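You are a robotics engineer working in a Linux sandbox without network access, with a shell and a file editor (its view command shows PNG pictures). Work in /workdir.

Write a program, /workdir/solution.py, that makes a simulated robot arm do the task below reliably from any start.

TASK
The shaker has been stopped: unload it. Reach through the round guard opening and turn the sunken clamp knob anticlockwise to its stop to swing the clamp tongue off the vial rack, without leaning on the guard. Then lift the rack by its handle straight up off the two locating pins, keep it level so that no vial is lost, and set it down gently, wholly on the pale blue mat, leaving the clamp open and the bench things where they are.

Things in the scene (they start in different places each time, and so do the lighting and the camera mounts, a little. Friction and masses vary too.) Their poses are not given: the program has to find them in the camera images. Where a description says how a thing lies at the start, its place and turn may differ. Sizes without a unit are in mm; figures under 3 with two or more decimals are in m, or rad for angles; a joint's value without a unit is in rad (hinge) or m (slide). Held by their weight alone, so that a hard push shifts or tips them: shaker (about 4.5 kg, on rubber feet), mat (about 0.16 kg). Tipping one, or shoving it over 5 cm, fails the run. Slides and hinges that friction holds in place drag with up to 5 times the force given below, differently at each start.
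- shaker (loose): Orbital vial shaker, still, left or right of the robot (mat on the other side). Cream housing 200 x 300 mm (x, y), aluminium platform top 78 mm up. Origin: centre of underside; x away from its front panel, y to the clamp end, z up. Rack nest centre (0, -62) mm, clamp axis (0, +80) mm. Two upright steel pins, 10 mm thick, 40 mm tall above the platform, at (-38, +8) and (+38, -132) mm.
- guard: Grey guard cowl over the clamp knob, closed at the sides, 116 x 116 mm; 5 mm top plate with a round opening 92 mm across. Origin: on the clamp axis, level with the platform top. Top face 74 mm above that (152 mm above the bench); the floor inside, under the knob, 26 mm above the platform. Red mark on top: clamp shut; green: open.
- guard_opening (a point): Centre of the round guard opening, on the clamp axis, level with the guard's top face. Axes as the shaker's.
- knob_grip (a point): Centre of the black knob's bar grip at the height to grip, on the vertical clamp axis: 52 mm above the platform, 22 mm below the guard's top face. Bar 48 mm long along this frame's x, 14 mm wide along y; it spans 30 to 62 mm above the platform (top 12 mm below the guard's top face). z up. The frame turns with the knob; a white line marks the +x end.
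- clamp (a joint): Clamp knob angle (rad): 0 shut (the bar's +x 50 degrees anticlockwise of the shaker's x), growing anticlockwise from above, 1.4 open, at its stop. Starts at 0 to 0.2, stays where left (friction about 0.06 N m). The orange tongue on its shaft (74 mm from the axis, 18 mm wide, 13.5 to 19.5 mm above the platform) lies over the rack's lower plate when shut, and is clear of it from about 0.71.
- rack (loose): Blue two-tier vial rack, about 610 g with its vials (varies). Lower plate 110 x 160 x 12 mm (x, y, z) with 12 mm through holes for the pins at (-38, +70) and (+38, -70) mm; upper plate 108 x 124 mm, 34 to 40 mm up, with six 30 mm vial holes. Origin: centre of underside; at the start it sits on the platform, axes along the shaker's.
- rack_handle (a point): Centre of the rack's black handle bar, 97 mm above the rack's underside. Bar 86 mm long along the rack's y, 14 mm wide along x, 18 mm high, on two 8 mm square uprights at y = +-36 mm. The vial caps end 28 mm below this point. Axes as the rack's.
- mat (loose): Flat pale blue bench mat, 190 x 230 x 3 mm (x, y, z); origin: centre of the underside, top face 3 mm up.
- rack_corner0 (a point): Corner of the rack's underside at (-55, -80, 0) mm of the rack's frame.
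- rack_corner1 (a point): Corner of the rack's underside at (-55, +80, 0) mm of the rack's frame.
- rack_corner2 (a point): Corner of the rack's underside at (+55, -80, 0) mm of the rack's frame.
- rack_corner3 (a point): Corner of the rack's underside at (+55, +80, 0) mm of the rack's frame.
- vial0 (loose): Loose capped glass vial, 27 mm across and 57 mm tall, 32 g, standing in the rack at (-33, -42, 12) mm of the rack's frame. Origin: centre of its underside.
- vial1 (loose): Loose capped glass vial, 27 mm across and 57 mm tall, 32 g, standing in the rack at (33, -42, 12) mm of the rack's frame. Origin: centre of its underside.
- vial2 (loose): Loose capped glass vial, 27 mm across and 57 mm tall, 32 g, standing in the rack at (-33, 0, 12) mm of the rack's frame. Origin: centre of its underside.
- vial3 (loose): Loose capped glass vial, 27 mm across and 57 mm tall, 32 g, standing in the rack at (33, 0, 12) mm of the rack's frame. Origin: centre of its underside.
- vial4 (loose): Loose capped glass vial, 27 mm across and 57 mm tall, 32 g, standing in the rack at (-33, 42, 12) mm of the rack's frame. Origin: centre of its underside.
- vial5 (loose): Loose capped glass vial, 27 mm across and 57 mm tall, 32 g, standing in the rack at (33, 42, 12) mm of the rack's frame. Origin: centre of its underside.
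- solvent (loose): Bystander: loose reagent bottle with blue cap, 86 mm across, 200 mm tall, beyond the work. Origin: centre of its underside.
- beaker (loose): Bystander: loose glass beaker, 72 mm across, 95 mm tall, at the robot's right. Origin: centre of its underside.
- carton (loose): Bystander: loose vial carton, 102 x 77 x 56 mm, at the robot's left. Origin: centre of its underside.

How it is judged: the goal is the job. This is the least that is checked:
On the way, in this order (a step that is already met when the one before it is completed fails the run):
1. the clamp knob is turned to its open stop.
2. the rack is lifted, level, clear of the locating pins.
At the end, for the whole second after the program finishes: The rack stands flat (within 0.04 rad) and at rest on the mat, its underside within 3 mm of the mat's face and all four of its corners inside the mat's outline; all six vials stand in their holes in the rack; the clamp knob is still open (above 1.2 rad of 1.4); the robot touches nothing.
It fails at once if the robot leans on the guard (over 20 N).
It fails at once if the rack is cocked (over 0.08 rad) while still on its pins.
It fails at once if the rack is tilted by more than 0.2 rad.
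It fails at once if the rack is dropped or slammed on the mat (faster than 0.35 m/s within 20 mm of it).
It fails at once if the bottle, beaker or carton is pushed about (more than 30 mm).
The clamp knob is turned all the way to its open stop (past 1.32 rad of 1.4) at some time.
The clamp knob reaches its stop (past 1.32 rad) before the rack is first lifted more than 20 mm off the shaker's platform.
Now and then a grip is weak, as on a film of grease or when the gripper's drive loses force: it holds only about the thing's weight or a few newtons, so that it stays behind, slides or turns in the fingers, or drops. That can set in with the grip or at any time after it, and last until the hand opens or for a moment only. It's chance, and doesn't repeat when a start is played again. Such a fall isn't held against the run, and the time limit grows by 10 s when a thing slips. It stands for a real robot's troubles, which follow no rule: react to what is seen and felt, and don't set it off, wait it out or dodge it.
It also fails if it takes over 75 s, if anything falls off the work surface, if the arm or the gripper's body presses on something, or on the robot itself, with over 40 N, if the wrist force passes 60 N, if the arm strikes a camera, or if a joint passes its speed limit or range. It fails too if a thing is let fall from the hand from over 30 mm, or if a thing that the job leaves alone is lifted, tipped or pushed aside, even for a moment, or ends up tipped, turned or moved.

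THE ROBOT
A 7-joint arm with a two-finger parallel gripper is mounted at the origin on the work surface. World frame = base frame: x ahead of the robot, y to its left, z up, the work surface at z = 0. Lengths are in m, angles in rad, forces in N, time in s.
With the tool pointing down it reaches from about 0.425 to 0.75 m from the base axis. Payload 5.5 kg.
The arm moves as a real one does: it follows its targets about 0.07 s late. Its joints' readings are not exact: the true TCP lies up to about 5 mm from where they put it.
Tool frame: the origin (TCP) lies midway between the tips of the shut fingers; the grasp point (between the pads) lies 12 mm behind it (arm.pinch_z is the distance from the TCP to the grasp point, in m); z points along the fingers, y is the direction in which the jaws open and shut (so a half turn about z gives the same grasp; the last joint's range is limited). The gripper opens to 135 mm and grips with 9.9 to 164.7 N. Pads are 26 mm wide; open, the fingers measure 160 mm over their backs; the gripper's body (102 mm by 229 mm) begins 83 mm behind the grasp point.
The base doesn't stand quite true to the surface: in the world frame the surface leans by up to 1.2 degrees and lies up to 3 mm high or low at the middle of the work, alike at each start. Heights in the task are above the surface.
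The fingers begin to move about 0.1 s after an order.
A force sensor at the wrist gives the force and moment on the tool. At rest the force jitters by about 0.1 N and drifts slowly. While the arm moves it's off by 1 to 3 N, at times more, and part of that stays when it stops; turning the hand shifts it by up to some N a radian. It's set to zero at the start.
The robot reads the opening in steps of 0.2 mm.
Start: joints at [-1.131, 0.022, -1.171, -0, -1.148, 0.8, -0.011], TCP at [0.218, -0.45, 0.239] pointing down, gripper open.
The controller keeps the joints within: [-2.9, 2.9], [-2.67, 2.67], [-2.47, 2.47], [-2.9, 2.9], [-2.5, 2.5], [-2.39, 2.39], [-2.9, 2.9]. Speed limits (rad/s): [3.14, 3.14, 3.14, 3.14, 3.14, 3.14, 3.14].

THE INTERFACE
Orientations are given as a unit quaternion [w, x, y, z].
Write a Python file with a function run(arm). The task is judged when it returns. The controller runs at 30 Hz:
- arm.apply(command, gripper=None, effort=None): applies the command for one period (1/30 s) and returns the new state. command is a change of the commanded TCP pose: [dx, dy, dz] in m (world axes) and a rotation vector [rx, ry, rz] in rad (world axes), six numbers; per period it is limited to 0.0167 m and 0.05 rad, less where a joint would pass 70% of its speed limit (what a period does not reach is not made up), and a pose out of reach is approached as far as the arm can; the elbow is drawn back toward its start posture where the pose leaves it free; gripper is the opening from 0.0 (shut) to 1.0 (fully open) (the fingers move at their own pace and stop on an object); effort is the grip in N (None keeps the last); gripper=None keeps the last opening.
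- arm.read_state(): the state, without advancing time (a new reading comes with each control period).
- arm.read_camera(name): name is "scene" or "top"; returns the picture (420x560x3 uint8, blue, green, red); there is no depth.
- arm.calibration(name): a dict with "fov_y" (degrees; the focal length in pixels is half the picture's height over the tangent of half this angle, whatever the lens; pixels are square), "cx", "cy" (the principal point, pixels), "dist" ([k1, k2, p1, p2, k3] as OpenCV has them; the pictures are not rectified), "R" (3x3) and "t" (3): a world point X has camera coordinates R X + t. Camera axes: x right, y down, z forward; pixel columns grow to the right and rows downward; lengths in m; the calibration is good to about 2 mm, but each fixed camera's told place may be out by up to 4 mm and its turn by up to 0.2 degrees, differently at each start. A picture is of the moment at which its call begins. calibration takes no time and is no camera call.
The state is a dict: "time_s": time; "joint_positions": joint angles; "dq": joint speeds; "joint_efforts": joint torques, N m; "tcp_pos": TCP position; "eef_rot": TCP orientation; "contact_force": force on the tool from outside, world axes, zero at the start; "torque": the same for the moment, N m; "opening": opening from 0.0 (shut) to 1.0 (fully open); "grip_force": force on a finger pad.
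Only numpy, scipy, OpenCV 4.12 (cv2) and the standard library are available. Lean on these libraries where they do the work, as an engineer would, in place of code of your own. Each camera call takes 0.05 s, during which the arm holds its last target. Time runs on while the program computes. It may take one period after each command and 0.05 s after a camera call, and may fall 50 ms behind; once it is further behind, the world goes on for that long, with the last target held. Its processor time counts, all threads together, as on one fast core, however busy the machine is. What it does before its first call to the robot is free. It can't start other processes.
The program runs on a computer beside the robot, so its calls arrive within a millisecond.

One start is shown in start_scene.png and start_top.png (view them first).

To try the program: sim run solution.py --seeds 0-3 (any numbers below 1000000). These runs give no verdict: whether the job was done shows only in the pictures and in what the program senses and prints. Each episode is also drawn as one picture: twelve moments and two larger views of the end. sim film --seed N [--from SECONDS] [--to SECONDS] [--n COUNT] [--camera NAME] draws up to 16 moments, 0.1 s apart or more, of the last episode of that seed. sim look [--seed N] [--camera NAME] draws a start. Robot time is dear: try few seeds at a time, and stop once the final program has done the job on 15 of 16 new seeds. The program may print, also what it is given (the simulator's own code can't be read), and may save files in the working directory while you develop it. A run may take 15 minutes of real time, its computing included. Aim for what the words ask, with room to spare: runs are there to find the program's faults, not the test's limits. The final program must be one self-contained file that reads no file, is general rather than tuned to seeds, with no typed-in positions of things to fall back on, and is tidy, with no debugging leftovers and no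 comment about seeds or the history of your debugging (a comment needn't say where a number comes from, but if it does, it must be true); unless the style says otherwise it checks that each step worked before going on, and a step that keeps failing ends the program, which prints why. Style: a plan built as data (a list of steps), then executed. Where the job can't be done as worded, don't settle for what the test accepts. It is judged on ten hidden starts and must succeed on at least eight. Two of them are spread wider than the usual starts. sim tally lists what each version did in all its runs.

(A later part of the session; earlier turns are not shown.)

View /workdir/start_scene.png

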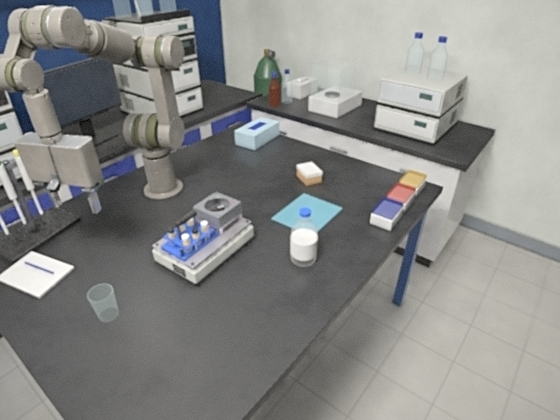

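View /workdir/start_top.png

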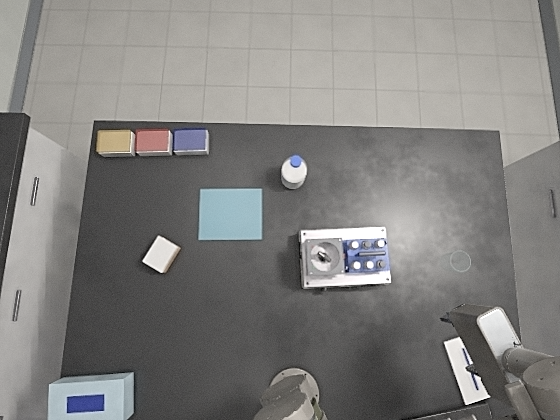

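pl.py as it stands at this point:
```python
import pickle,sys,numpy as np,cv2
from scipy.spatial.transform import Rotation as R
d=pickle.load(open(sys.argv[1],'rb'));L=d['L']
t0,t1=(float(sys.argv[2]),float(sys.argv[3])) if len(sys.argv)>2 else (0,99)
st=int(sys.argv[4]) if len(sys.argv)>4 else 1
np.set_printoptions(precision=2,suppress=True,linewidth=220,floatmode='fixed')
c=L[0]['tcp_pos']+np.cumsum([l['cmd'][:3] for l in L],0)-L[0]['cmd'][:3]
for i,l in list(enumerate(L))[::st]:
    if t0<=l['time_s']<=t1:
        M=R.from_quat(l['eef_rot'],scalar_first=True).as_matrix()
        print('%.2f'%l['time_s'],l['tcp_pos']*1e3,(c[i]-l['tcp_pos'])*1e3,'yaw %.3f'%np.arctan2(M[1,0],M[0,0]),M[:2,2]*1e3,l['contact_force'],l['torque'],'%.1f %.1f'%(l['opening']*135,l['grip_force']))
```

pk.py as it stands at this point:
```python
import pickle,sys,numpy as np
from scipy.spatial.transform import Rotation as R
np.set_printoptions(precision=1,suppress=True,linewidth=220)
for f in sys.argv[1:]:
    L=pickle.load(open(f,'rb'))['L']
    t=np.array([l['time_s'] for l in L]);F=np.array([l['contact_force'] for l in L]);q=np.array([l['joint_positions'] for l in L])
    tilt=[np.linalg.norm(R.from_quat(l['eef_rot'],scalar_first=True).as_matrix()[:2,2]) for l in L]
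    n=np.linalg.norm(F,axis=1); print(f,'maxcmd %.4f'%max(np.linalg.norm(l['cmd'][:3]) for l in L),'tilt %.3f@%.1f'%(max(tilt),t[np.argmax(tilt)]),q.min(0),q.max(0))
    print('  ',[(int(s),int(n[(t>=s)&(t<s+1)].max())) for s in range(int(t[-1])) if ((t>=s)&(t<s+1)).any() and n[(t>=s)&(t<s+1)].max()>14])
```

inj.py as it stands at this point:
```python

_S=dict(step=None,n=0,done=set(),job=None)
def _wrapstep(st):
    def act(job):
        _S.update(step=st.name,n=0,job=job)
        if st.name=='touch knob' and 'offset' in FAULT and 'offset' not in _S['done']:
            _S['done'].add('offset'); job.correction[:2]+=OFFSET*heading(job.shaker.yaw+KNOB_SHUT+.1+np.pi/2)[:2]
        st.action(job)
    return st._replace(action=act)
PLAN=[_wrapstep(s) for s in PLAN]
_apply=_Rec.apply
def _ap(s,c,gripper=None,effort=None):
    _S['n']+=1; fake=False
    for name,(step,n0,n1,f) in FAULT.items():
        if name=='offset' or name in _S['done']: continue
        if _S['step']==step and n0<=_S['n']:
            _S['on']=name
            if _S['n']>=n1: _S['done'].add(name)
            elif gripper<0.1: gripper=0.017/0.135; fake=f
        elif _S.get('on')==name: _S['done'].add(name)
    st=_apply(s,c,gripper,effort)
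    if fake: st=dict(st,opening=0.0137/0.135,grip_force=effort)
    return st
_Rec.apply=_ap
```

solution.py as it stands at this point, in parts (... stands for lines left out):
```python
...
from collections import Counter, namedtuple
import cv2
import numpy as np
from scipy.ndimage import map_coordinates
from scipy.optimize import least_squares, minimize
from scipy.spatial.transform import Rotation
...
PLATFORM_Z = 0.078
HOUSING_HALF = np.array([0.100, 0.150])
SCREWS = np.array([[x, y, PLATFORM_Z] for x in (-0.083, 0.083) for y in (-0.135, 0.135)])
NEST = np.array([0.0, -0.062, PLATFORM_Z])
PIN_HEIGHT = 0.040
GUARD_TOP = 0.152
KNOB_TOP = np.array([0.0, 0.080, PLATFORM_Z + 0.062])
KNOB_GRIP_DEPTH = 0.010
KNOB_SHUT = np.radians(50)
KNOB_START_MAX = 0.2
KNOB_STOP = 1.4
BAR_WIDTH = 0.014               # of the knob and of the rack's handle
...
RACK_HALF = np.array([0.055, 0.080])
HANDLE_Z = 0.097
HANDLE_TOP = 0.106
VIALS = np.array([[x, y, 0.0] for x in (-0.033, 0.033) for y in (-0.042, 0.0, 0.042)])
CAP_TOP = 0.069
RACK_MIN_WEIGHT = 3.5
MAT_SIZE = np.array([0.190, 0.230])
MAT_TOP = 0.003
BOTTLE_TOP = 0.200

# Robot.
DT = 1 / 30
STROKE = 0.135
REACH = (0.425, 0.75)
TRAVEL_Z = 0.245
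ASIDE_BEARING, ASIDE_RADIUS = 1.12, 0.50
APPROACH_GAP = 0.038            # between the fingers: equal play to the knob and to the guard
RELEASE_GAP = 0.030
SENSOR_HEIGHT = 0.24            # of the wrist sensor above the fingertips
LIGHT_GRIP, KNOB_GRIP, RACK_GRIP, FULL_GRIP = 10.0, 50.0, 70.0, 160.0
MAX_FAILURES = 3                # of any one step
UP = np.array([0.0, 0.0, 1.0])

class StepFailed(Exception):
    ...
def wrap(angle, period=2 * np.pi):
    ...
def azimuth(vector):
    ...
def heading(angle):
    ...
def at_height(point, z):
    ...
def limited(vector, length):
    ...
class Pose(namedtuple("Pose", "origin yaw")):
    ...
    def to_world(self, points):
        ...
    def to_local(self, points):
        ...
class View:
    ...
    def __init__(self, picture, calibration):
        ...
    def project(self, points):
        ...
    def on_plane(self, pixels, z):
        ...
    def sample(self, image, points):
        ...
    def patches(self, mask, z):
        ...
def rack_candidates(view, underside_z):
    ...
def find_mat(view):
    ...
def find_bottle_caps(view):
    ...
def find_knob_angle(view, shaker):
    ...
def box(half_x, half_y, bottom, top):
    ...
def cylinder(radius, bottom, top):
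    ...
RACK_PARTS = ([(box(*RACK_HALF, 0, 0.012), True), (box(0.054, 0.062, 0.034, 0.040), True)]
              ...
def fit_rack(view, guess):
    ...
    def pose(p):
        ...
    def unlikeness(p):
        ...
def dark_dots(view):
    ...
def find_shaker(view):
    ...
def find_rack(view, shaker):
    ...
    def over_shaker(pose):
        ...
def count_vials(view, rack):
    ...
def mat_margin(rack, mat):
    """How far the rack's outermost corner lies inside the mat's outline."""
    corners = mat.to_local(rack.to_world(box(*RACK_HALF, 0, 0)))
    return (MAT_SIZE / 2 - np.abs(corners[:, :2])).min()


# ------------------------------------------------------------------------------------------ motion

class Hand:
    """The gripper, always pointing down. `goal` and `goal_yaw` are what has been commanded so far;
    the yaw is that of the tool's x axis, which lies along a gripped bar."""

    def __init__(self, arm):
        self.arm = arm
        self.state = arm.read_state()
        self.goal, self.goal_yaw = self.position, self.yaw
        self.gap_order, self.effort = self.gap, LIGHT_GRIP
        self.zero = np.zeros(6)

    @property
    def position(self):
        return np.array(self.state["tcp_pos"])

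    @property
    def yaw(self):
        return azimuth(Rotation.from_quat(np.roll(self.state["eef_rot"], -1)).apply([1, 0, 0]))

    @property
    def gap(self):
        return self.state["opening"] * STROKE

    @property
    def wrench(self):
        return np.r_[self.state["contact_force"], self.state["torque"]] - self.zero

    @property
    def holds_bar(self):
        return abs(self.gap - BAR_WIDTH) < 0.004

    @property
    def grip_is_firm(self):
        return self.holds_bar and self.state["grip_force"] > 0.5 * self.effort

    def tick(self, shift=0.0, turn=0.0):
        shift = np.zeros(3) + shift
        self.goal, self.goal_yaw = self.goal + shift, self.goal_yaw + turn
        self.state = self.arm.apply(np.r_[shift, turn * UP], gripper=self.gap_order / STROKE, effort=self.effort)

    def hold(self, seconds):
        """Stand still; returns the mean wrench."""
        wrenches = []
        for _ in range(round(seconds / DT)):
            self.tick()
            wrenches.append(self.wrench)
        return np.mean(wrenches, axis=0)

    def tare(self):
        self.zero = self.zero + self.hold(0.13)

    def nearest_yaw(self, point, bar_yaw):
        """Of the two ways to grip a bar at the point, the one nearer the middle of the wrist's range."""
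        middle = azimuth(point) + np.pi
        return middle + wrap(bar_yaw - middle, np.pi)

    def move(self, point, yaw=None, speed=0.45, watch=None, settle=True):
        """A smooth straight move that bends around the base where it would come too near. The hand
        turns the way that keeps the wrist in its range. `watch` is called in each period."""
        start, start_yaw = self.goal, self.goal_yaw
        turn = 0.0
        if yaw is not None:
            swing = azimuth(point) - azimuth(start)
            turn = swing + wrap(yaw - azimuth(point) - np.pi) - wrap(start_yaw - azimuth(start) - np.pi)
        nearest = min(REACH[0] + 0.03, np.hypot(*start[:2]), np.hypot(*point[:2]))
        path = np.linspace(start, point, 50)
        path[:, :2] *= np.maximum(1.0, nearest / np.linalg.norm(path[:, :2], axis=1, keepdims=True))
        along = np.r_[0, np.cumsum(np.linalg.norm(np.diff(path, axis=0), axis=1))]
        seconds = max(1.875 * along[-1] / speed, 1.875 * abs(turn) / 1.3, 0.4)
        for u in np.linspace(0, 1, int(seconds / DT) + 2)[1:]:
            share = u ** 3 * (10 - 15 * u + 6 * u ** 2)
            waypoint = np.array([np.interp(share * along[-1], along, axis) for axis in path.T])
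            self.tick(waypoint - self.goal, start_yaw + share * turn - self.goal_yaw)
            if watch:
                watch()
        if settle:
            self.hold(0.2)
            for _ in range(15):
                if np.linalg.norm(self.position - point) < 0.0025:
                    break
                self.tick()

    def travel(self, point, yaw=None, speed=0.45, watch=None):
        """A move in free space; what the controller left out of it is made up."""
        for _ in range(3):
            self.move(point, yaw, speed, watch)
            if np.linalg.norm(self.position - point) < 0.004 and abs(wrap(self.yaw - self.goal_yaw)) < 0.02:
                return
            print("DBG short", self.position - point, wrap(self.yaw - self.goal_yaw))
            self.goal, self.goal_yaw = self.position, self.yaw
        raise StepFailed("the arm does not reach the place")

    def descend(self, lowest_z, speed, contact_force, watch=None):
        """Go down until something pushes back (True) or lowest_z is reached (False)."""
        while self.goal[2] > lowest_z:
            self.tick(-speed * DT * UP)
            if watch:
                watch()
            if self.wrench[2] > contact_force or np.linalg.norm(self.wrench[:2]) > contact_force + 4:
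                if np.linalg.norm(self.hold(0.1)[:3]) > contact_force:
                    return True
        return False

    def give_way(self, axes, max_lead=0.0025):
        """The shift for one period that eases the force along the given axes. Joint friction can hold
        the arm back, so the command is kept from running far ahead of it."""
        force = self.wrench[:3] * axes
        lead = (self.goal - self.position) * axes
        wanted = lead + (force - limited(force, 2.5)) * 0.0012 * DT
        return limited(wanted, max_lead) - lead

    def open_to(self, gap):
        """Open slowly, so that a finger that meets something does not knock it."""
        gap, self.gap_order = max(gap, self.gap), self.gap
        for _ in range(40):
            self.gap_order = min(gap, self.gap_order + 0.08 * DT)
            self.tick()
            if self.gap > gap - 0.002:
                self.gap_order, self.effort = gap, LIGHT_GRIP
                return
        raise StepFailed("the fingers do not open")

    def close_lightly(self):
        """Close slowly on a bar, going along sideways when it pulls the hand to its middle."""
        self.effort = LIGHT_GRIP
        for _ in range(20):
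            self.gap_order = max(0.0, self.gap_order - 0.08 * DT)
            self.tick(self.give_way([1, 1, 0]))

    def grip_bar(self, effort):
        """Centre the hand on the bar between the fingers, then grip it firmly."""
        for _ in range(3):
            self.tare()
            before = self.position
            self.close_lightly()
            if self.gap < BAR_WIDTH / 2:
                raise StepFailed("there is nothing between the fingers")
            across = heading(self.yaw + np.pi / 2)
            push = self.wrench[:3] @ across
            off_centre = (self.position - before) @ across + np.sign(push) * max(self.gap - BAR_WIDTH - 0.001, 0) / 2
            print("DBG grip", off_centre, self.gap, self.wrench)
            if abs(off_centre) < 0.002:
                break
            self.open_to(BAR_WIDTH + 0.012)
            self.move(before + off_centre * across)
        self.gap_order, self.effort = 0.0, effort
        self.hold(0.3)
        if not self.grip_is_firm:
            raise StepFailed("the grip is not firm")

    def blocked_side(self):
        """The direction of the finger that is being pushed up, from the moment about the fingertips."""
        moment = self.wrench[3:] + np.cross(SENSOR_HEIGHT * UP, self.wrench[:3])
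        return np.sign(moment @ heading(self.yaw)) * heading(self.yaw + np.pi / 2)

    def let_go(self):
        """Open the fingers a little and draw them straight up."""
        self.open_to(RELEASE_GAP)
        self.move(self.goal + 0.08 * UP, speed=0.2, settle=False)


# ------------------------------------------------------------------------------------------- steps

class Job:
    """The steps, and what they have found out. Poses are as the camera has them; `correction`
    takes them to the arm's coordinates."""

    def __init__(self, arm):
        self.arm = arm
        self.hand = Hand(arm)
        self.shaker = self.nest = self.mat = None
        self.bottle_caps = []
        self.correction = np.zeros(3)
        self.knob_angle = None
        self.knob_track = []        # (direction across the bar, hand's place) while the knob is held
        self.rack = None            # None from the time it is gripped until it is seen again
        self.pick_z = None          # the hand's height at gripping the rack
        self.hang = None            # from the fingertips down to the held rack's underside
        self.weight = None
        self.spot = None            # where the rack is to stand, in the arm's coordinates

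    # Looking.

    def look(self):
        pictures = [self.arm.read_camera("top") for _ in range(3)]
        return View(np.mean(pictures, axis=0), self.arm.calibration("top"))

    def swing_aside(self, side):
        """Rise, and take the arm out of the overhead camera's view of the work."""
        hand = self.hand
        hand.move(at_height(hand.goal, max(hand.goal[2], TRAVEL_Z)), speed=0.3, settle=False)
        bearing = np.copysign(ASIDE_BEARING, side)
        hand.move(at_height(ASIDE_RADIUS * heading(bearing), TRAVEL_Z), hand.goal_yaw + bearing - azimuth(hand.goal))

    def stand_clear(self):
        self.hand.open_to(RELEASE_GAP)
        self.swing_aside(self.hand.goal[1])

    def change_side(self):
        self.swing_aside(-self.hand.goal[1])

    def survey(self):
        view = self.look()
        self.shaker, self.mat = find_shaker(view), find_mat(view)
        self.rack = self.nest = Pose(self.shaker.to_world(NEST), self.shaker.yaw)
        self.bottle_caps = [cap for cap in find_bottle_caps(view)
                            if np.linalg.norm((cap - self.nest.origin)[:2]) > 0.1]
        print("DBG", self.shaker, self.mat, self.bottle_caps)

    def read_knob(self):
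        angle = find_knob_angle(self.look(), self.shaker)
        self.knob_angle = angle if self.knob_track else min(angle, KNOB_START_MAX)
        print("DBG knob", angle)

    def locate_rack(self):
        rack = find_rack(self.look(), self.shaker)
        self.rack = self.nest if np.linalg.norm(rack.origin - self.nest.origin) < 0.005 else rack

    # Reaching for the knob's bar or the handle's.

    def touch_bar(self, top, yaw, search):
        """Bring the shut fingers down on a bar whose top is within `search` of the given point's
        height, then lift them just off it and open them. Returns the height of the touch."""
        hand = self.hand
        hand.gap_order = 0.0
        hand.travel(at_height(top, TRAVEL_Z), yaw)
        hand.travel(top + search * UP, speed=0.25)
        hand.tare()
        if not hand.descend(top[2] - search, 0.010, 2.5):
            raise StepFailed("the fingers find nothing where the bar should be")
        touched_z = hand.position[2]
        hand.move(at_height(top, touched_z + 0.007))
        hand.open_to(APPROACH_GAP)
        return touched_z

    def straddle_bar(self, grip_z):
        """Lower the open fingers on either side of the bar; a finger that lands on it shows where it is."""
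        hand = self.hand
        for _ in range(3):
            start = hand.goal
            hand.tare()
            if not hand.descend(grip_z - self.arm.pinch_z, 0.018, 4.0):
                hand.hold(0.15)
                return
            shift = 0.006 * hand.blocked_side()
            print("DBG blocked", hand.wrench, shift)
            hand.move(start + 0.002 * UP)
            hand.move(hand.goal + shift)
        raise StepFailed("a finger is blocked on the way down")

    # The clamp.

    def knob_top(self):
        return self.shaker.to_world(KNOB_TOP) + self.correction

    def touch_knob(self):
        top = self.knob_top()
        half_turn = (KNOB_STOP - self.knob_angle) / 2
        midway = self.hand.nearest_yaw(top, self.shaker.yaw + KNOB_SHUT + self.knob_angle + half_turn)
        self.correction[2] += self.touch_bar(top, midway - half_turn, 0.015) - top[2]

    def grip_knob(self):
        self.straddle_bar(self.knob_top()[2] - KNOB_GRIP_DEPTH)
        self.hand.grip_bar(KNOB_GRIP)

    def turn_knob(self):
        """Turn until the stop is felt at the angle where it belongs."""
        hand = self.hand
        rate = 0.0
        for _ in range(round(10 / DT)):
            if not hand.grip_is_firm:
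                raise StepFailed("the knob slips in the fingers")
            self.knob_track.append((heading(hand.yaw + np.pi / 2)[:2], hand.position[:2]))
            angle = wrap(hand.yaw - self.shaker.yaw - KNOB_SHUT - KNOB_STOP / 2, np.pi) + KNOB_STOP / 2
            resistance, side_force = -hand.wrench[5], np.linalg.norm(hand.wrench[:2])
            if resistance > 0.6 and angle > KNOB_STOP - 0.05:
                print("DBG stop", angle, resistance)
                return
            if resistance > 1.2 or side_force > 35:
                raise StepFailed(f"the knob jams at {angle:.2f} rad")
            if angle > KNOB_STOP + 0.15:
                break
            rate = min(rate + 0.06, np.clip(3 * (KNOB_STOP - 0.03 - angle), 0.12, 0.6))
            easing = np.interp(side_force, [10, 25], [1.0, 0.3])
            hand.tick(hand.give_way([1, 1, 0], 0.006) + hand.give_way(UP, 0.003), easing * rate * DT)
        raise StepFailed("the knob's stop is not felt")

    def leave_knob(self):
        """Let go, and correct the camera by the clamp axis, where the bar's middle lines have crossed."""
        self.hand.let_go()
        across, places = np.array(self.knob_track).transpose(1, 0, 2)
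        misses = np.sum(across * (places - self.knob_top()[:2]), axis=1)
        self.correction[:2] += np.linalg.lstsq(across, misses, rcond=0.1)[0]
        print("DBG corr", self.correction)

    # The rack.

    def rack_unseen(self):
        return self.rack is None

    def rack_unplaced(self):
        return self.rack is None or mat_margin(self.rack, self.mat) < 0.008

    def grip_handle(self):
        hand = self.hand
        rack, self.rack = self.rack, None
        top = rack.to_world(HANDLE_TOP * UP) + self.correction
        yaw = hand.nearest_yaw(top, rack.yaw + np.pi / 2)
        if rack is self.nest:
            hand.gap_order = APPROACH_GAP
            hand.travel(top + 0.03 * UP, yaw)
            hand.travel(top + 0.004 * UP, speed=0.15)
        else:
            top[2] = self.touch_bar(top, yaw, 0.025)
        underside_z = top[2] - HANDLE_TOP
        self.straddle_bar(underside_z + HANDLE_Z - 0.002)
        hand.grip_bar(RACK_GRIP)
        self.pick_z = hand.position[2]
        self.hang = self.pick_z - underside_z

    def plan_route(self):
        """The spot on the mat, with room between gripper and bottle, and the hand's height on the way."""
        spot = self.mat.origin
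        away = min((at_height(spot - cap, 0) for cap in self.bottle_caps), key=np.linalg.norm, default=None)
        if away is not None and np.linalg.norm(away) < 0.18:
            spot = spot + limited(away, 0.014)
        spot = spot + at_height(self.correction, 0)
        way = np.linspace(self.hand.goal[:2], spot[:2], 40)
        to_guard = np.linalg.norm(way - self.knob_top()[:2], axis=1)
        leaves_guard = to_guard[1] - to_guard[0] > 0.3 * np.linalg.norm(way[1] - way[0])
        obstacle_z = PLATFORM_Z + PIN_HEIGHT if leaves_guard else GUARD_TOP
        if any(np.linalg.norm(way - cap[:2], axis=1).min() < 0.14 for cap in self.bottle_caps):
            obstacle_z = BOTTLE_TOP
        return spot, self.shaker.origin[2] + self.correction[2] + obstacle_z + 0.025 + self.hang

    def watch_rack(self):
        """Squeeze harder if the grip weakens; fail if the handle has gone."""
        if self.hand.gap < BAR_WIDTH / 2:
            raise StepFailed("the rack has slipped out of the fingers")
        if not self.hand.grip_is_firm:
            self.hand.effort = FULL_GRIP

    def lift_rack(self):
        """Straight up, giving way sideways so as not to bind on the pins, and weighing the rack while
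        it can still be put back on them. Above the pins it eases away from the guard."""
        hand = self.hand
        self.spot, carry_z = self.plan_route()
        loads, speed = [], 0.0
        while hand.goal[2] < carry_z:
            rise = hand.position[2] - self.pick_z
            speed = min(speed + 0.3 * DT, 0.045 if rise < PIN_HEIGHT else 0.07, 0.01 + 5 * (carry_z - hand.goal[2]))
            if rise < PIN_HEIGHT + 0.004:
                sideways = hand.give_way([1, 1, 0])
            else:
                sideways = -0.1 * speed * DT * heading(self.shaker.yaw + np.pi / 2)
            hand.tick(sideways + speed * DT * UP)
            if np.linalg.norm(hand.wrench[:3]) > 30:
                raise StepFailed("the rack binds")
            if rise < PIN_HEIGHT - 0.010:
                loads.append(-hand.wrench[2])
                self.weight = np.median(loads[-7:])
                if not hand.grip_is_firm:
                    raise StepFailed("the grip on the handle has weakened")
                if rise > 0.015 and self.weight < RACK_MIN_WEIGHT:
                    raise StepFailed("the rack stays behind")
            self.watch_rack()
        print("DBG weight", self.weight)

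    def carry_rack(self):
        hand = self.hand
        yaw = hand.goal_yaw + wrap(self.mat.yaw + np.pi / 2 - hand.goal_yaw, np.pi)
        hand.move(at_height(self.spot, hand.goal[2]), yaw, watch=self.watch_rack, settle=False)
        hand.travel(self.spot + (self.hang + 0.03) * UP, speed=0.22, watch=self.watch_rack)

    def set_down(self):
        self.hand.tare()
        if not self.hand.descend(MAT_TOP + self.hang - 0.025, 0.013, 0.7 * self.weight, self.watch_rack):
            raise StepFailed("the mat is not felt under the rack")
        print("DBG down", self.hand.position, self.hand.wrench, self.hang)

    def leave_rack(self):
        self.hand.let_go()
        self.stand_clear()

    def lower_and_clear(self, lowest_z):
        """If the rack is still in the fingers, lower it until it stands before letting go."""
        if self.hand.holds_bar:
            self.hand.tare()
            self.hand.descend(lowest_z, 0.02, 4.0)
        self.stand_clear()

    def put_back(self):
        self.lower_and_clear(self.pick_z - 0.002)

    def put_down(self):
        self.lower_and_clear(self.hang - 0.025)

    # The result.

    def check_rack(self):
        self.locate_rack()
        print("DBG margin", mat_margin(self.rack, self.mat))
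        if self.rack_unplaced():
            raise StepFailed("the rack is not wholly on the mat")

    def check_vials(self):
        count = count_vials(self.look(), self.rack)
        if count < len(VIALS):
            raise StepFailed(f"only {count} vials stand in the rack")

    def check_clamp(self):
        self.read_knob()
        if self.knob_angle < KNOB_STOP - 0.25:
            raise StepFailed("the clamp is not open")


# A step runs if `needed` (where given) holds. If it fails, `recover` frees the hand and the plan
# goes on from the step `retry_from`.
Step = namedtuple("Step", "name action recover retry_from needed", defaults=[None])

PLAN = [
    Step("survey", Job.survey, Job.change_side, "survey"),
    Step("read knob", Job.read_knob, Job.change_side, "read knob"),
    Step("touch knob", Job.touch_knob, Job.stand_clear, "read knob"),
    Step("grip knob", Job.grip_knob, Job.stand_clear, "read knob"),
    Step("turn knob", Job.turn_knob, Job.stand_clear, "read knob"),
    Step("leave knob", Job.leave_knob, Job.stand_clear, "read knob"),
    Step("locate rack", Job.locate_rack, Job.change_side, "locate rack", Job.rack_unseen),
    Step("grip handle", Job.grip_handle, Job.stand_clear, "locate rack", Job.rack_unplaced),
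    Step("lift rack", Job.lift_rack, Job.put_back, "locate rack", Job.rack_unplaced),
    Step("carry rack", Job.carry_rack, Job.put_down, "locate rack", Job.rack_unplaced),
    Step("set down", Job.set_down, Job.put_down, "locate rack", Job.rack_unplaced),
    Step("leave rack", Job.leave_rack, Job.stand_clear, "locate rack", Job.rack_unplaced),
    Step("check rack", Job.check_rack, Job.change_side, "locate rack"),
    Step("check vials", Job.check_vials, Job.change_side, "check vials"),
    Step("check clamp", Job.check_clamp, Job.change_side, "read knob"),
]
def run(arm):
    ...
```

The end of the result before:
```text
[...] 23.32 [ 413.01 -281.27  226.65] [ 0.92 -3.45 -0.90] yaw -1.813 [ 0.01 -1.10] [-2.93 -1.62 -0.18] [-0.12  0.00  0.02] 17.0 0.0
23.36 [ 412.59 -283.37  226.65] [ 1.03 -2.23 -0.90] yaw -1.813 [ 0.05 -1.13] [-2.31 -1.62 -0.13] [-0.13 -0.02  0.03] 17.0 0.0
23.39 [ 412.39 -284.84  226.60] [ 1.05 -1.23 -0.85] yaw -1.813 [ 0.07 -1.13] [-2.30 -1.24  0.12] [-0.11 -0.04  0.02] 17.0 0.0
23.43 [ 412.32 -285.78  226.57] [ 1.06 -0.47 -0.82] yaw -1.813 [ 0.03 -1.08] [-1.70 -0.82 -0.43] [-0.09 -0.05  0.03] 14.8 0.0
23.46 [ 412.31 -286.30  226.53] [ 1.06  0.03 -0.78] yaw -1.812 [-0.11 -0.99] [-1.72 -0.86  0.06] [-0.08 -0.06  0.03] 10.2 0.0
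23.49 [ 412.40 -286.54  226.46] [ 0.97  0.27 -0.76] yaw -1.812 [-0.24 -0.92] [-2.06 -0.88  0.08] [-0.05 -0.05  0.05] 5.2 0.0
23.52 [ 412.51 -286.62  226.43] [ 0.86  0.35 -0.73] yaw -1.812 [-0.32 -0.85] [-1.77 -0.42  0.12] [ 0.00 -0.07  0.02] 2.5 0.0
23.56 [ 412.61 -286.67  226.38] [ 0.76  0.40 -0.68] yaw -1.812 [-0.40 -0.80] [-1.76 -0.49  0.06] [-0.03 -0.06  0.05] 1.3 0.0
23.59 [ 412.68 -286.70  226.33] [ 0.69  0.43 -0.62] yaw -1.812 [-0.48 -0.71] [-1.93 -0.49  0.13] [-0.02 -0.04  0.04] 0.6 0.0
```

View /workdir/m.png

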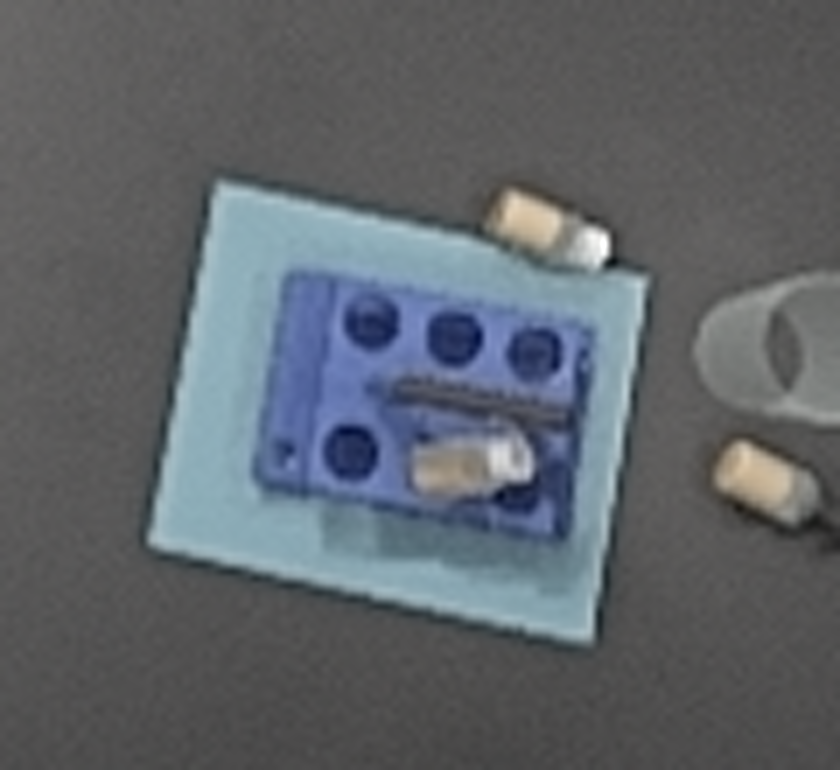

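```bash
cd /workdir; python3 pl.py logs/224405546.pkl 35.3 37.3
```

```text
35.30 [ 471.14 -260.41  168.16] [-1.65  1.35  5.14] yaw 1.583 [ 3.68 -2.35] [ 0.24  0.21 -1.30] [0.05 0.30 0.03] 16.8 0.7
35.33 [ 471.63 -260.68  169.84] [-2.14  1.63  4.96] yaw 1.583 [ 4.78 -2.97] [ 0.08 -0.24 -2.00] [0.01 0.45 0.03] 16.8 1.1
35.37 [ 471.61 -260.66  171.71] [-1.98  1.50  4.59] yaw 1.583 [ 4.71 -2.92] [-0.82 -0.13 -2.23] [-0.01  0.44  0.04] 17.0 1.0
35.40 [ 471.56 -260.63  173.73] [-1.93  1.47  4.07] yaw 1.583 [ 4.54 -2.83] [-0.43 -0.05 -2.18] [-0.00  0.45  0.03] 17.0 1.0
35.43 [ 471.58 -260.68  175.79] [-1.96  1.51  3.51] yaw 1.583 [ 4.64 -2.92] [ 0.53 -0.19 -2.11] [-0.03  0.42  0.01] 17.0 1.0
35.47 [ 471.49 -260.58  177.75] [-1.86  1.42  3.05] yaw 1.583 [ 4.56 -2.83] [ 1.03  0.33 -1.42] [-0.00  0.21  0.03] 17.0 0.5
35.50 [ 471.47 -260.58  179.70] [-1.84  1.42  2.60] yaw 1.583 [ 4.70 -2.92] [ 0.96  0.40 -0.28] [-0.01  0.11  0.02] 17.0 0.3
35.53 [ 471.45 -260.56  181.61] [-1.83  1.39  2.19] yaw 1.583 [ 4.84 -2.97] [ 0.77 -0.00 -0.61] [0.00 0.06 0.03] 17.0 0.2
35.57 [ 471.39 -260.54  183.45] [-1.77  1.37  1.85] yaw 1.583 [ 4.89 -3.01] [ 1.35  0.42 -0.34] [ 0.02 -0.03  0.02] 17.0 0.0
35.60 [ 471.35 -260.52  185.25] [-1.73  1.35  0.05] yaw 1.583 [ 4.99 -3.09] [1.40 0.52 0.40] [ 0.02 -0.02  0.02] 17.0 0.0
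35.63 [ 471.25 -260.45  186.45] [-1.63  1.29 -1.15] yaw 1.583 [ 4.86 -3.02] [1.96 0.66 0.75] [ 0.02 -0.02  0.01] 17.0 0.0
35.67 [ 471.15 -260.41  187.01] [-1.52  1.24 -1.71] yaw 1.583 [ 4.72 -2.94] [1.96 0.32 0.33] [ 0.02 -0.02  0.01] 17.0 0.0
35.70 [ 471.00 -260.31  187.16] [-1.37  1.14 -1.86] yaw 1.583 [ 4.42 -2.74] [ 2.14  0.20 -0.14] [ 0.02 -0.02 -0.00] 17.0 0.0
35.73 [ 470.82 -260.22  187.17] [-1.20  1.06 -2.53] yaw 1.583 [ 4.06 -2.55] [ 1.99  0.11 -0.39] [0.04 0.00 0.02] 17.0 0.0
35.77 [ 470.77 -260.19  187.17] [-1.15  1.03 -3.20] yaw 1.583 [ 3.98 -2.50] [ 1.97  0.08 -0.23] [ 0.01 -0.00  0.00] 17.0 0.0
35.80 [ 470.76 -260.17  187.16] [-1.14  1.01 -3.86] yaw 1.583 [ 3.95 -2.46] [ 1.87 -0.07 -0.28] [ 0.02 -0.02  0.00] 17.0 0.0
35.83 [ 470.76 -260.17  187.15] [-1.14  1.01 -4.52] yaw 1.583 [ 3.94 -2.49] [ 1.94  0.19 -0.23] [ 0.02 -0.03  0.01] 17.0 0.0
35.87 [ 470.75 -260.17  187.15] [-1.13  1.00 -5.18] yaw 1.583 [ 3.93 -2.44] [ 1.99  0.03 -0.27] [ 0.03 -0.02  0.02] 17.0 0.0
35.90 [ 470.75 -260.17  187.16] [-1.12  1.01 -5.86] yaw 1.583 [ 3.92 -2.47] [ 1.95  0.05 -0.21] [-0.00 -0.01  0.02] 17.0 0.0
35.93 [ 470.58 -260.06  186.88] [-0.95  0.90 -6.25] yaw 1.583 [ 3.49 -2.22] [ 1.82 -0.18  0.50] [-0.01 -0.05  0.02] 17.0 0.0
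35.97 [ 470.06 -259.77  186.15] [-0.43  0.61 -6.19] yaw 1.583 [ 2.19 -1.50] [1.69 0.21 0.01] [ 0.03 -0.04  0.02] 17.0 0.0
36.00 [ 469.38 -259.41  185.21] [ 0.24  0.25 -5.91] yaw 1.583 [ 0.54 -0.58] [1.81 0.38 0.07] [ 0.01 -0.03  0.03] 17.0 0.0
36.03 [ 468.80 -259.04  184.13] [ 0.83 -0.12 -5.50] yaw 1.583 [-0.94  0.31] [ 0.42  0.58 -0.20] [0.08 0.08 0.00] 17.0 0.0
36.07 [ 468.75 -259.04  183.05] [ 0.88 -0.12 -5.08] yaw 1.583 [-1.08  0.37] [ 1.29 -0.09 -0.59] [ 0.04  0.00 -0.00] 17.0 0.0
36.10 [ 468.87 -259.11  181.99] [ 0.75 -0.06 -4.69] yaw 1.583 [-0.80  0.21] [ 1.53 -0.40 -0.51] [ 0.01 -0.03  0.02] 17.0 0.0
36.13 [ 468.97 -259.17  180.95] [ 0.65  0.00 -4.32] yaw 1.583 [-0.60  0.10] [ 1.87 -0.17 -0.52] [ 0.01 -0.05  0.01] 17.0 0.0
36.17 [ 469.13 -259.22  179.99] [ 0.50  0.06 -4.03] yaw 1.583 [-0.27 -0.06] [ 6.05 -0.09  1.32] [ 0.01 -0.69  0.03] 14.8 0.7
36.20 [ 469.21 -259.29  179.72] [ 0.41  0.12 -4.42] yaw 1.583 [ 0.09 -0.28] [-2.29  3.05 32.96] [0.79 1.05 0.08] 13.5 70.1
36.23 [ 469.21 -259.30  179.64] [ 0.41  0.14 -4.34] yaw 1.583 [ 0.05 -0.31] [-0.78  2.07 37.43] [0.57 0.69 0.07] 13.5 70.1
36.27 [ 469.19 -259.29  179.64] [ 0.44  0.13 -4.34] yaw 1.583 [ 0.02 -0.27] [-0.55  1.97 37.00] [0.55 0.65 0.08] 13.5 70.1
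36.30 [ 469.21 -259.31  179.65] [ 0.42  0.15 -4.35] yaw 1.583 [ 0.07 -0.31] [-0.66  2.13 36.86] [0.54 0.63 0.06] 13.5 70.1
36.33 [ 469.23 -259.31  179.66] [ 0.40  0.15 -4.36] yaw 1.583 [ 0.10 -0.32] [-0.61  1.89 36.91] [0.54 0.64 0.07] 13.5 70.1
36.37 [ 469.22 -259.32  179.66] [ 0.40  0.15 -4.36] yaw 1.583 [ 0.10 -0.34] [-0.76  2.01 36.96] [0.53 0.65 0.10] 13.5 70.1
36.40 [ 469.19 -259.30  179.63] [ 0.43  0.13 -4.33] yaw 1.583 [ 0.02 -0.27] [-0.70  1.93 37.03] [0.53 0.64 0.09] 13.5 70.1
36.43 [ 469.13 -259.26  178.99] [ 0.50  0.10 -3.69] yaw 1.583 [-0.30 -0.09] [ 3.07 -0.68 -1.66] [-0.03 -0.17  0.01] 14.8 0.0
36.47 [ 469.11 -259.24  178.18] [ 0.51  0.08 -2.88] yaw 1.583 [-0.30 -0.07] [ 2.09 -0.80 -0.97] [-0.03 -0.08 -0.00] 16.7 0.0
36.50 [ 469.01 -259.20  177.74] [ 0.61  0.04 -2.45] yaw 1.583 [-0.53  0.05] [ 1.85 -0.14 -0.39] [-0.01 -0.04  0.02] 19.1 0.0
36.53 [ 468.89 -259.11  177.44] [ 0.73 -0.05 -2.14] yaw 1.583 [-0.85  0.24] [ 1.88 -0.18 -0.38] [ 0.01 -0.03  0.04] 21.6 0.0
36.57 [ 468.82 -259.11  177.23] [ 0.80 -0.06 -1.93] yaw 1.583 [-1.01  0.29] [ 1.77  0.03 -0.08] [ 0.03 -0.01  0.00] 24.1 0.0
36.60 [ 468.86 -259.10  177.08] [ 0.77 -0.06 -1.78] yaw 1.583 [-0.93  0.27] [ 1.82  0.01 -0.07] [ 0.01 -0.03  0.01] 26.7 0.0
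36.63 [ 468.89 -259.11  176.94] [ 0.73 -0.06 -1.64] yaw 1.583 [-0.86  0.25] [ 1.80 -0.12 -0.23] [-0.00 -0.03  0.02] 28.4 0.0
36.67 [ 468.91 -259.13  176.84] [ 0.71 -0.03 -1.31] yaw 1.583 [-0.82  0.21] [ 1.74 -0.02 -0.20] [ 0.02 -0.04 -0.00] 29.2 0.0
36.70 [ 468.94 -259.13  176.85] [ 0.69 -0.04  0.07] yaw 1.583 [-0.74  0.18] [ 1.89 -0.19 -0.04] [-0.00 -0.05  0.01] 29.5 0.0
36.73 [ 468.92 -259.15  176.83] [ 0.71 -0.02  3.31] yaw 1.583 [-0.77  0.17] [ 1.68 -0.01 -0.20] [-0.00 -0.02  0.03] 29.9 0.0
36.77 [ 469.08 -259.19  177.05] [0.55 0.03 8.33] yaw 1.583 [-0.51  0.07] [-1.31  1.66 -2.75] [ 0.23  0.30 -0.00] 29.9 0.0
36.80 [ 470.30 -259.90  179.06] [-0.68  0.73 13.41] yaw 1.583 [ 1.80 -1.22] [ 2.21 -0.19 -3.92] [ 0.02 -0.03  0.02] 30.0 0.0
36.83 [ 471.18 -260.40  183.67] [-1.56  1.23 17.27] yaw 1.583 [ 3.25 -2.05] [ 3.03  0.40 -2.87] [ 0.02 -0.06  0.03] 30.0 0.0
36.87 [ 471.51 -260.60  190.43] [-1.89  1.44 19.72] yaw 1.583 [ 3.62 -2.30] [ 3.27  0.35 -1.80] [ 0.01 -0.03  0.02] 30.0 0.0
36.90 [ 471.53 -260.62  198.65] [-1.91  1.46 20.71] yaw 1.583 [ 3.51 -2.24] [ 2.35  0.62 -0.85] [ 0.03 -0.01  0.03] 30.0 0.0
36.93 [ 471.53 -260.61  207.70] [-1.90  1.45 20.13] yaw 1.583 [ 3.53 -2.24] [ 1.84  0.81 -0.20] [ 0.02 -0.02  0.03] 30.0 0.0
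36.97 [ 471.59 -260.66  216.80] [-1.97  1.49 18.11] yaw 1.583 [ 3.82 -2.41] [2.18 1.09 1.71] [ 0.01 -0.00  0.01] 30.0 0.0
37.00 [ 471.76 -260.75  225.28] [-2.14  1.59 14.88] yaw 1.583 [ 4.45 -2.76] [3.07 0.80 1.90] [ 0.02 -0.03  0.00] 30.0 0.0
37.03 [ 471.93 -260.84  232.42] [-2.30  1.67 10.96] yaw 1.583 [ 5.10 -3.13] [2.53 0.22 2.74] [ 0.01 -0.03  0.01] 30.0 0.0
37.07 [ 472.08 -260.94  237.82] [-2.46  1.78  6.94] yaw 1.583 [ 5.72 -3.50] [ 3.07 -0.19  3.34] [-0.02 -0.06  0.03] 30.0 0.0
37.10 [ 472.12 -260.95  241.28] [-2.50  1.79  3.71] yaw 1.583 [ 5.94 -3.63] [2.55 0.16 3.45] [-0.00 -0.05  0.01] 30.0 0.0
37.13 [ 471.99 -260.89  243.11] [-2.41  1.69  1.89] yaw 1.583 [ 5.62 -3.45] [2.05 0.16 1.83] [ 0.00 -0.02  0.00] 30.0 0.0
37.17 [ 471.67 -260.68  243.74] [-2.34  1.29  1.25] yaw 1.583 [ 4.72 -2.90] [ 1.95 -0.08  0.60] [ 0.01 -0.03  0.00] 30.0 0.0
37.20 [ 471.13 -260.41  243.81] [-2.46  0.53  1.18] yaw 1.583 [ 3.44 -2.14] [ 2.35  1.05 -0.19] [ 0.12 -0.10  0.01] 30.0 0.0
37.23 [ 470.36 -260.43  243.76] [-2.89 -0.37  1.24] yaw 1.582 [ 2.20 -1.44] [ 1.79  0.60 -0.24] [ 0.08 -0.05  0.03] 30.0 0.0
37.27 [ 469.47 -260.90  243.65] [-3.89 -1.33  1.35] yaw 1.581 [ 1.19 -0.86] [2.14 0.71 0.04] [ 0.09 -0.07  0.02] 30.0 0.0
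37.30 [ 468.27 -261.94  243.54] [-5.35 -2.31  1.45] yaw 1.578 [ 0.25 -0.32] [2.86 1.23 0.11] [ 0.13 -0.11  0.04] 30.0 0.0
```

```bash
cd /workdir; python3 - <<'E'
s=open('solution.py').read()
def R(a,b):
    global s
    assert s.count(a)==1,a
    s=s.replace(a,b)
R("APPROACH_GAP = 0.038            # between the fingers: equal play to the knob and to the guard","APPROACH_GAP = 0.034            # between the fingers: more play to the guard than to the knob")
i=s.index("    def lower_and_clear"); j=s.index("    # The result.")
s=s[:i]+'''    def put_back(self):
        """If the rack hangs in the fingers, lower it to where it stood before letting go."""
        if self.hand.holds_bar and -self.hand.hold(0.13)[2] > RACK_MIN_WEIGHT:
            self.hand.descend(self.pick_z - 0.002, 0.02, 2.0)
        self.stand_clear()

    def put_down(self):
        """If the rack is still in the fingers, lower it until it stands before letting go."""
        if self.hand.holds_bar:
            self.hand.tare()
            self.hand.descend(self.hang - 0.025, 0.02, 4.0)
        self.stand_clear()

'''+s[j:]
R("""                if np.linalg.norm(self.hold(0.1)[:3]) > contact_force:
                    return True
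""","""                if self.is_pushed(self.hold(0.1), contact_force):
                    return True
""")
R("""            if self.wrench[2] > contact_force or np.linalg.norm(self.wrench[:2]) > contact_force + 4:
                if self.is_pushed(self.hold(0.1), contact_force):
                    return True
""","""            if pushed(self.wrench) and pushed(self.hold(0.1)):
                return True
""")
R("""        while self.goal[2] > lowest_z:
""","""        def pushed(wrench):
            return wrench[2] > contact_force or np.linalg.norm(wrench[:2]) > contact_force + 4

        while self.goal[2] > lowest_z:
""")
R('''Step("check vials", Job.check_vials, Job.change_side,''','''Step("check vials", Job.check_vials, Job.stand_clear,''')
open('solution.py','w').write(s)
t=open('inj.py').read()
t=t.replace("        st.action(job)","""        if st.name=='carry rack' and MISS and 'miss' not in _S['done']:
            _S['done'].add('miss'); job.spot=job.spot+job.mat.to_world(np.array([-.07,0,0]))-job.mat.origin
        st.action(job)""")
t=t.replace("elif gripper<0.1: gripper=0.017/0.135; fake=f","elif f=='low': fake=f\n            elif gripper<0.1: gripper=0.017/0.135; fake=f")
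t=t.replace("    if fake:","    if fake=='low': st=dict(st,grip_force=4.0)\n    elif fake:")
open('inj.py','w').write(t)
E
t(){ (cat solution.py log.py; echo "$2"; cat inj.py) > dev$1.py; sim run dev$1.py --seeds $1 | sed 's/np.float64//g;s/Pose(origin=array//g;s/DBG //' > o$1.txt; }
t 22 "MISS=0;OFFSET=0.009;FAULT={'offset':(0,0,0,0),'r':('lift rack',20,23,'low')}"
t 21 "MISS=1;FAULT={}"
cat o22.txt o21.txt; python3 pk.py $(grep -ho 'logs/.*pkl' o22.txt o21.txt)
```

```text
seed 22: ran (46.26 s, 0.39 s of it while the program computed)
  peaks (forces smoothed over 0.04 s; joint_speed as a share of its limit): {'wrist_N': 25.43, 'joint_speed': 0.52}
  printed:
    survey 0.0
    ([ 0.5942, -0.0614,  0.0058]), yaw=(0.07728303225800426)) ([0.4608, 0.2242, 0.003 ]), yaw=(0.20058350092939725)) [array([ 0.7706, -0.0952,  0.2   ])]
    read knob 0.0
    knob 0.20000000000000046
    touch knob 0.0
    grip knob 7.39
    blocked [-4.3248  1.3228 25.2384  0.1687  0.6901 -0.0164] [ 0.0055 -0.0024 -0.    ]
    grip -0.00632569509246378 0.01397543651968038 [-3.6973  2.3576 20.3742  0.5296  0.8048 -0.0531]
    grip 7.747242800301345e-05 0.01413424829831311 [-0.5395  5.0066  0.1773  1.1922  0.0175 -0.0147]
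    turn knob 14.29
    stop 1.4157240534485325 0.78966197898549
    leave knob 17.23
    corr [ 0.0052  0.0032 -0.0032]
    grip handle 18.32
    grip -1.2308179959458288e-05 0.01397543651968038 [ 0.2541  0.7545 -0.416   0.1893 -0.1547  0.0593]
    lift rack 23.09
    lift rack failed: the grip on the handle has weakened
    locate rack 26.93
    rack 0.9291853904724121 ([ 0.6   , -0.122 ,  0.0838]), yaw=(0.07998203485357425))
    grip handle 26.93
    grip -0.00018179565057234215 0.01397543651968038 [-0.582   0.3382  0.2326  0.0577  0.069   0.0212]
    lift rack 33.06
    weight 6.4232001610309535
    carry rack 35.09
    set down 38.16
    down [0.4659 0.2277 0.0827] [-4.345  -1.993  20.9274 -0.2534  1.0138  0.0141] 0.08344398194648416
    leave rack 41.12
    check rack 44.39
    rack 0.9200544357299805 ([0.4619, 0.2219, 0.003 ]), yaw=(0.19559775700553822))
    margin 0.032229361994596195
    check vials 44.39
    check clamp 44.39
    knob 1.3400000000000014
    done: the rack stands on the mat with its vials, and the clamp is open
    logs/224758515.pkl
seed 22 drawn, picture: /workdir/pics/film_30_22.png
1 run
seed 21: ran (61.85 s, 0.55 s of it while the program computed)
  peaks (forces smoothed over 0.04 s; joint_speed as a share of its limit): {'wrist_N': 16.7, 'joint_speed': 0.31}
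  printed:
    survey 0.0
    ([ 0.5659,  0.1621, -0.001 ]), yaw=(-0.2050726222301691)) ([ 0.4139, -0.2842,  0.003 ]), yaw=(-0.24070129301132326)) [array([0.7457, 0.0654, 0.2   ])]
    read knob 0.0
    knob 0.04000000000000031
    touch knob 0.0
    grip knob 8.04
    grip 0.0012100583996808246 0.014451871855578573 [ 0.8716 -0.494  -0.3992 -0.1702 -0.2314 -0.204 ]
    turn knob 11.01
    stop 1.4217004122580155 0.6736804146201555
    leave knob 14.31
    corr [-0.0006 -0.0021  0.0001]
    grip handle 15.41
    grip -1.2579823225527614e-05 0.01397543651968038 [-0.2241  0.1166  0.0257  0.0121 -0.084   0.0213]
    lift rack 20.18
    weight 6.517284606596088
    carry rack 21.71
    set down 24.61
    down [ 0.3458 -0.2697  0.0904] [-2.6964  2.8189 16.0671  0.2995  0.5787 -0.0049] 0.08344287949745678
    leave rack 26.94
    check rack 29.71
    rack 0.9057966470718384 ([ 0.3453, -0.2631,  0.003 ]), yaw=(-0.2426767082610632))
    margin -0.031812398645919365
    check rack failed: the rack is not wholly on the mat
    grip handle 35.08
    grip -0.0003381014646736419 0.01397543651968038 [ 0.2779 -0.3508 -1.2954 -0.1239 -0.1651 -0.0093]
    lift rack 49.98
    weight 5.768550935859112
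    carry rack 52.98
    set down 54.85
    down [ 0.4138 -0.286   0.0931] [-3.9344  2.197  16.7008  0.4172  0.722   0.0122] 0.08336242350129616
    leave rack 56.98
    check rack 59.85
    rack 0.919527530670166 ([ 0.4132, -0.2848,  0.003 ]), yaw=(-0.24509041968993744))
    margin 0.03402662588550681
    check vials 59.85
    check clamp 59.85
    knob 1.4
    done: the rack stands on the mat with its vials, and the clamp is open
    logs/224869089.pkl
seed 21 drawn, picture: /workdir/pics/film_31_21.png
1 run
logs/224758515.pkl maxcmd 0.0149 tilt 0.013@3.7 [-1.1 -0.1 -1.5 -0.  -1.2  0.6 -0. ] [ 1.1  0.4 -0.8  0.  -1.   1.   2. ]
   [(8, 25), (11, 19), (12, 22), (41, 15)]
logs/224869089.pkl maxcmd 0.0149 tilt 0.012@59.4 [-1.1 -0.2 -1.6 -0.  -1.2  0.5 -2.1] [ 1.1  0.4 -0.8  0.  -0.9  1.   1.2]
   [(10, 14), (11, 18), (12, 16), (13, 15), (14, 15), (45, 15)]
```

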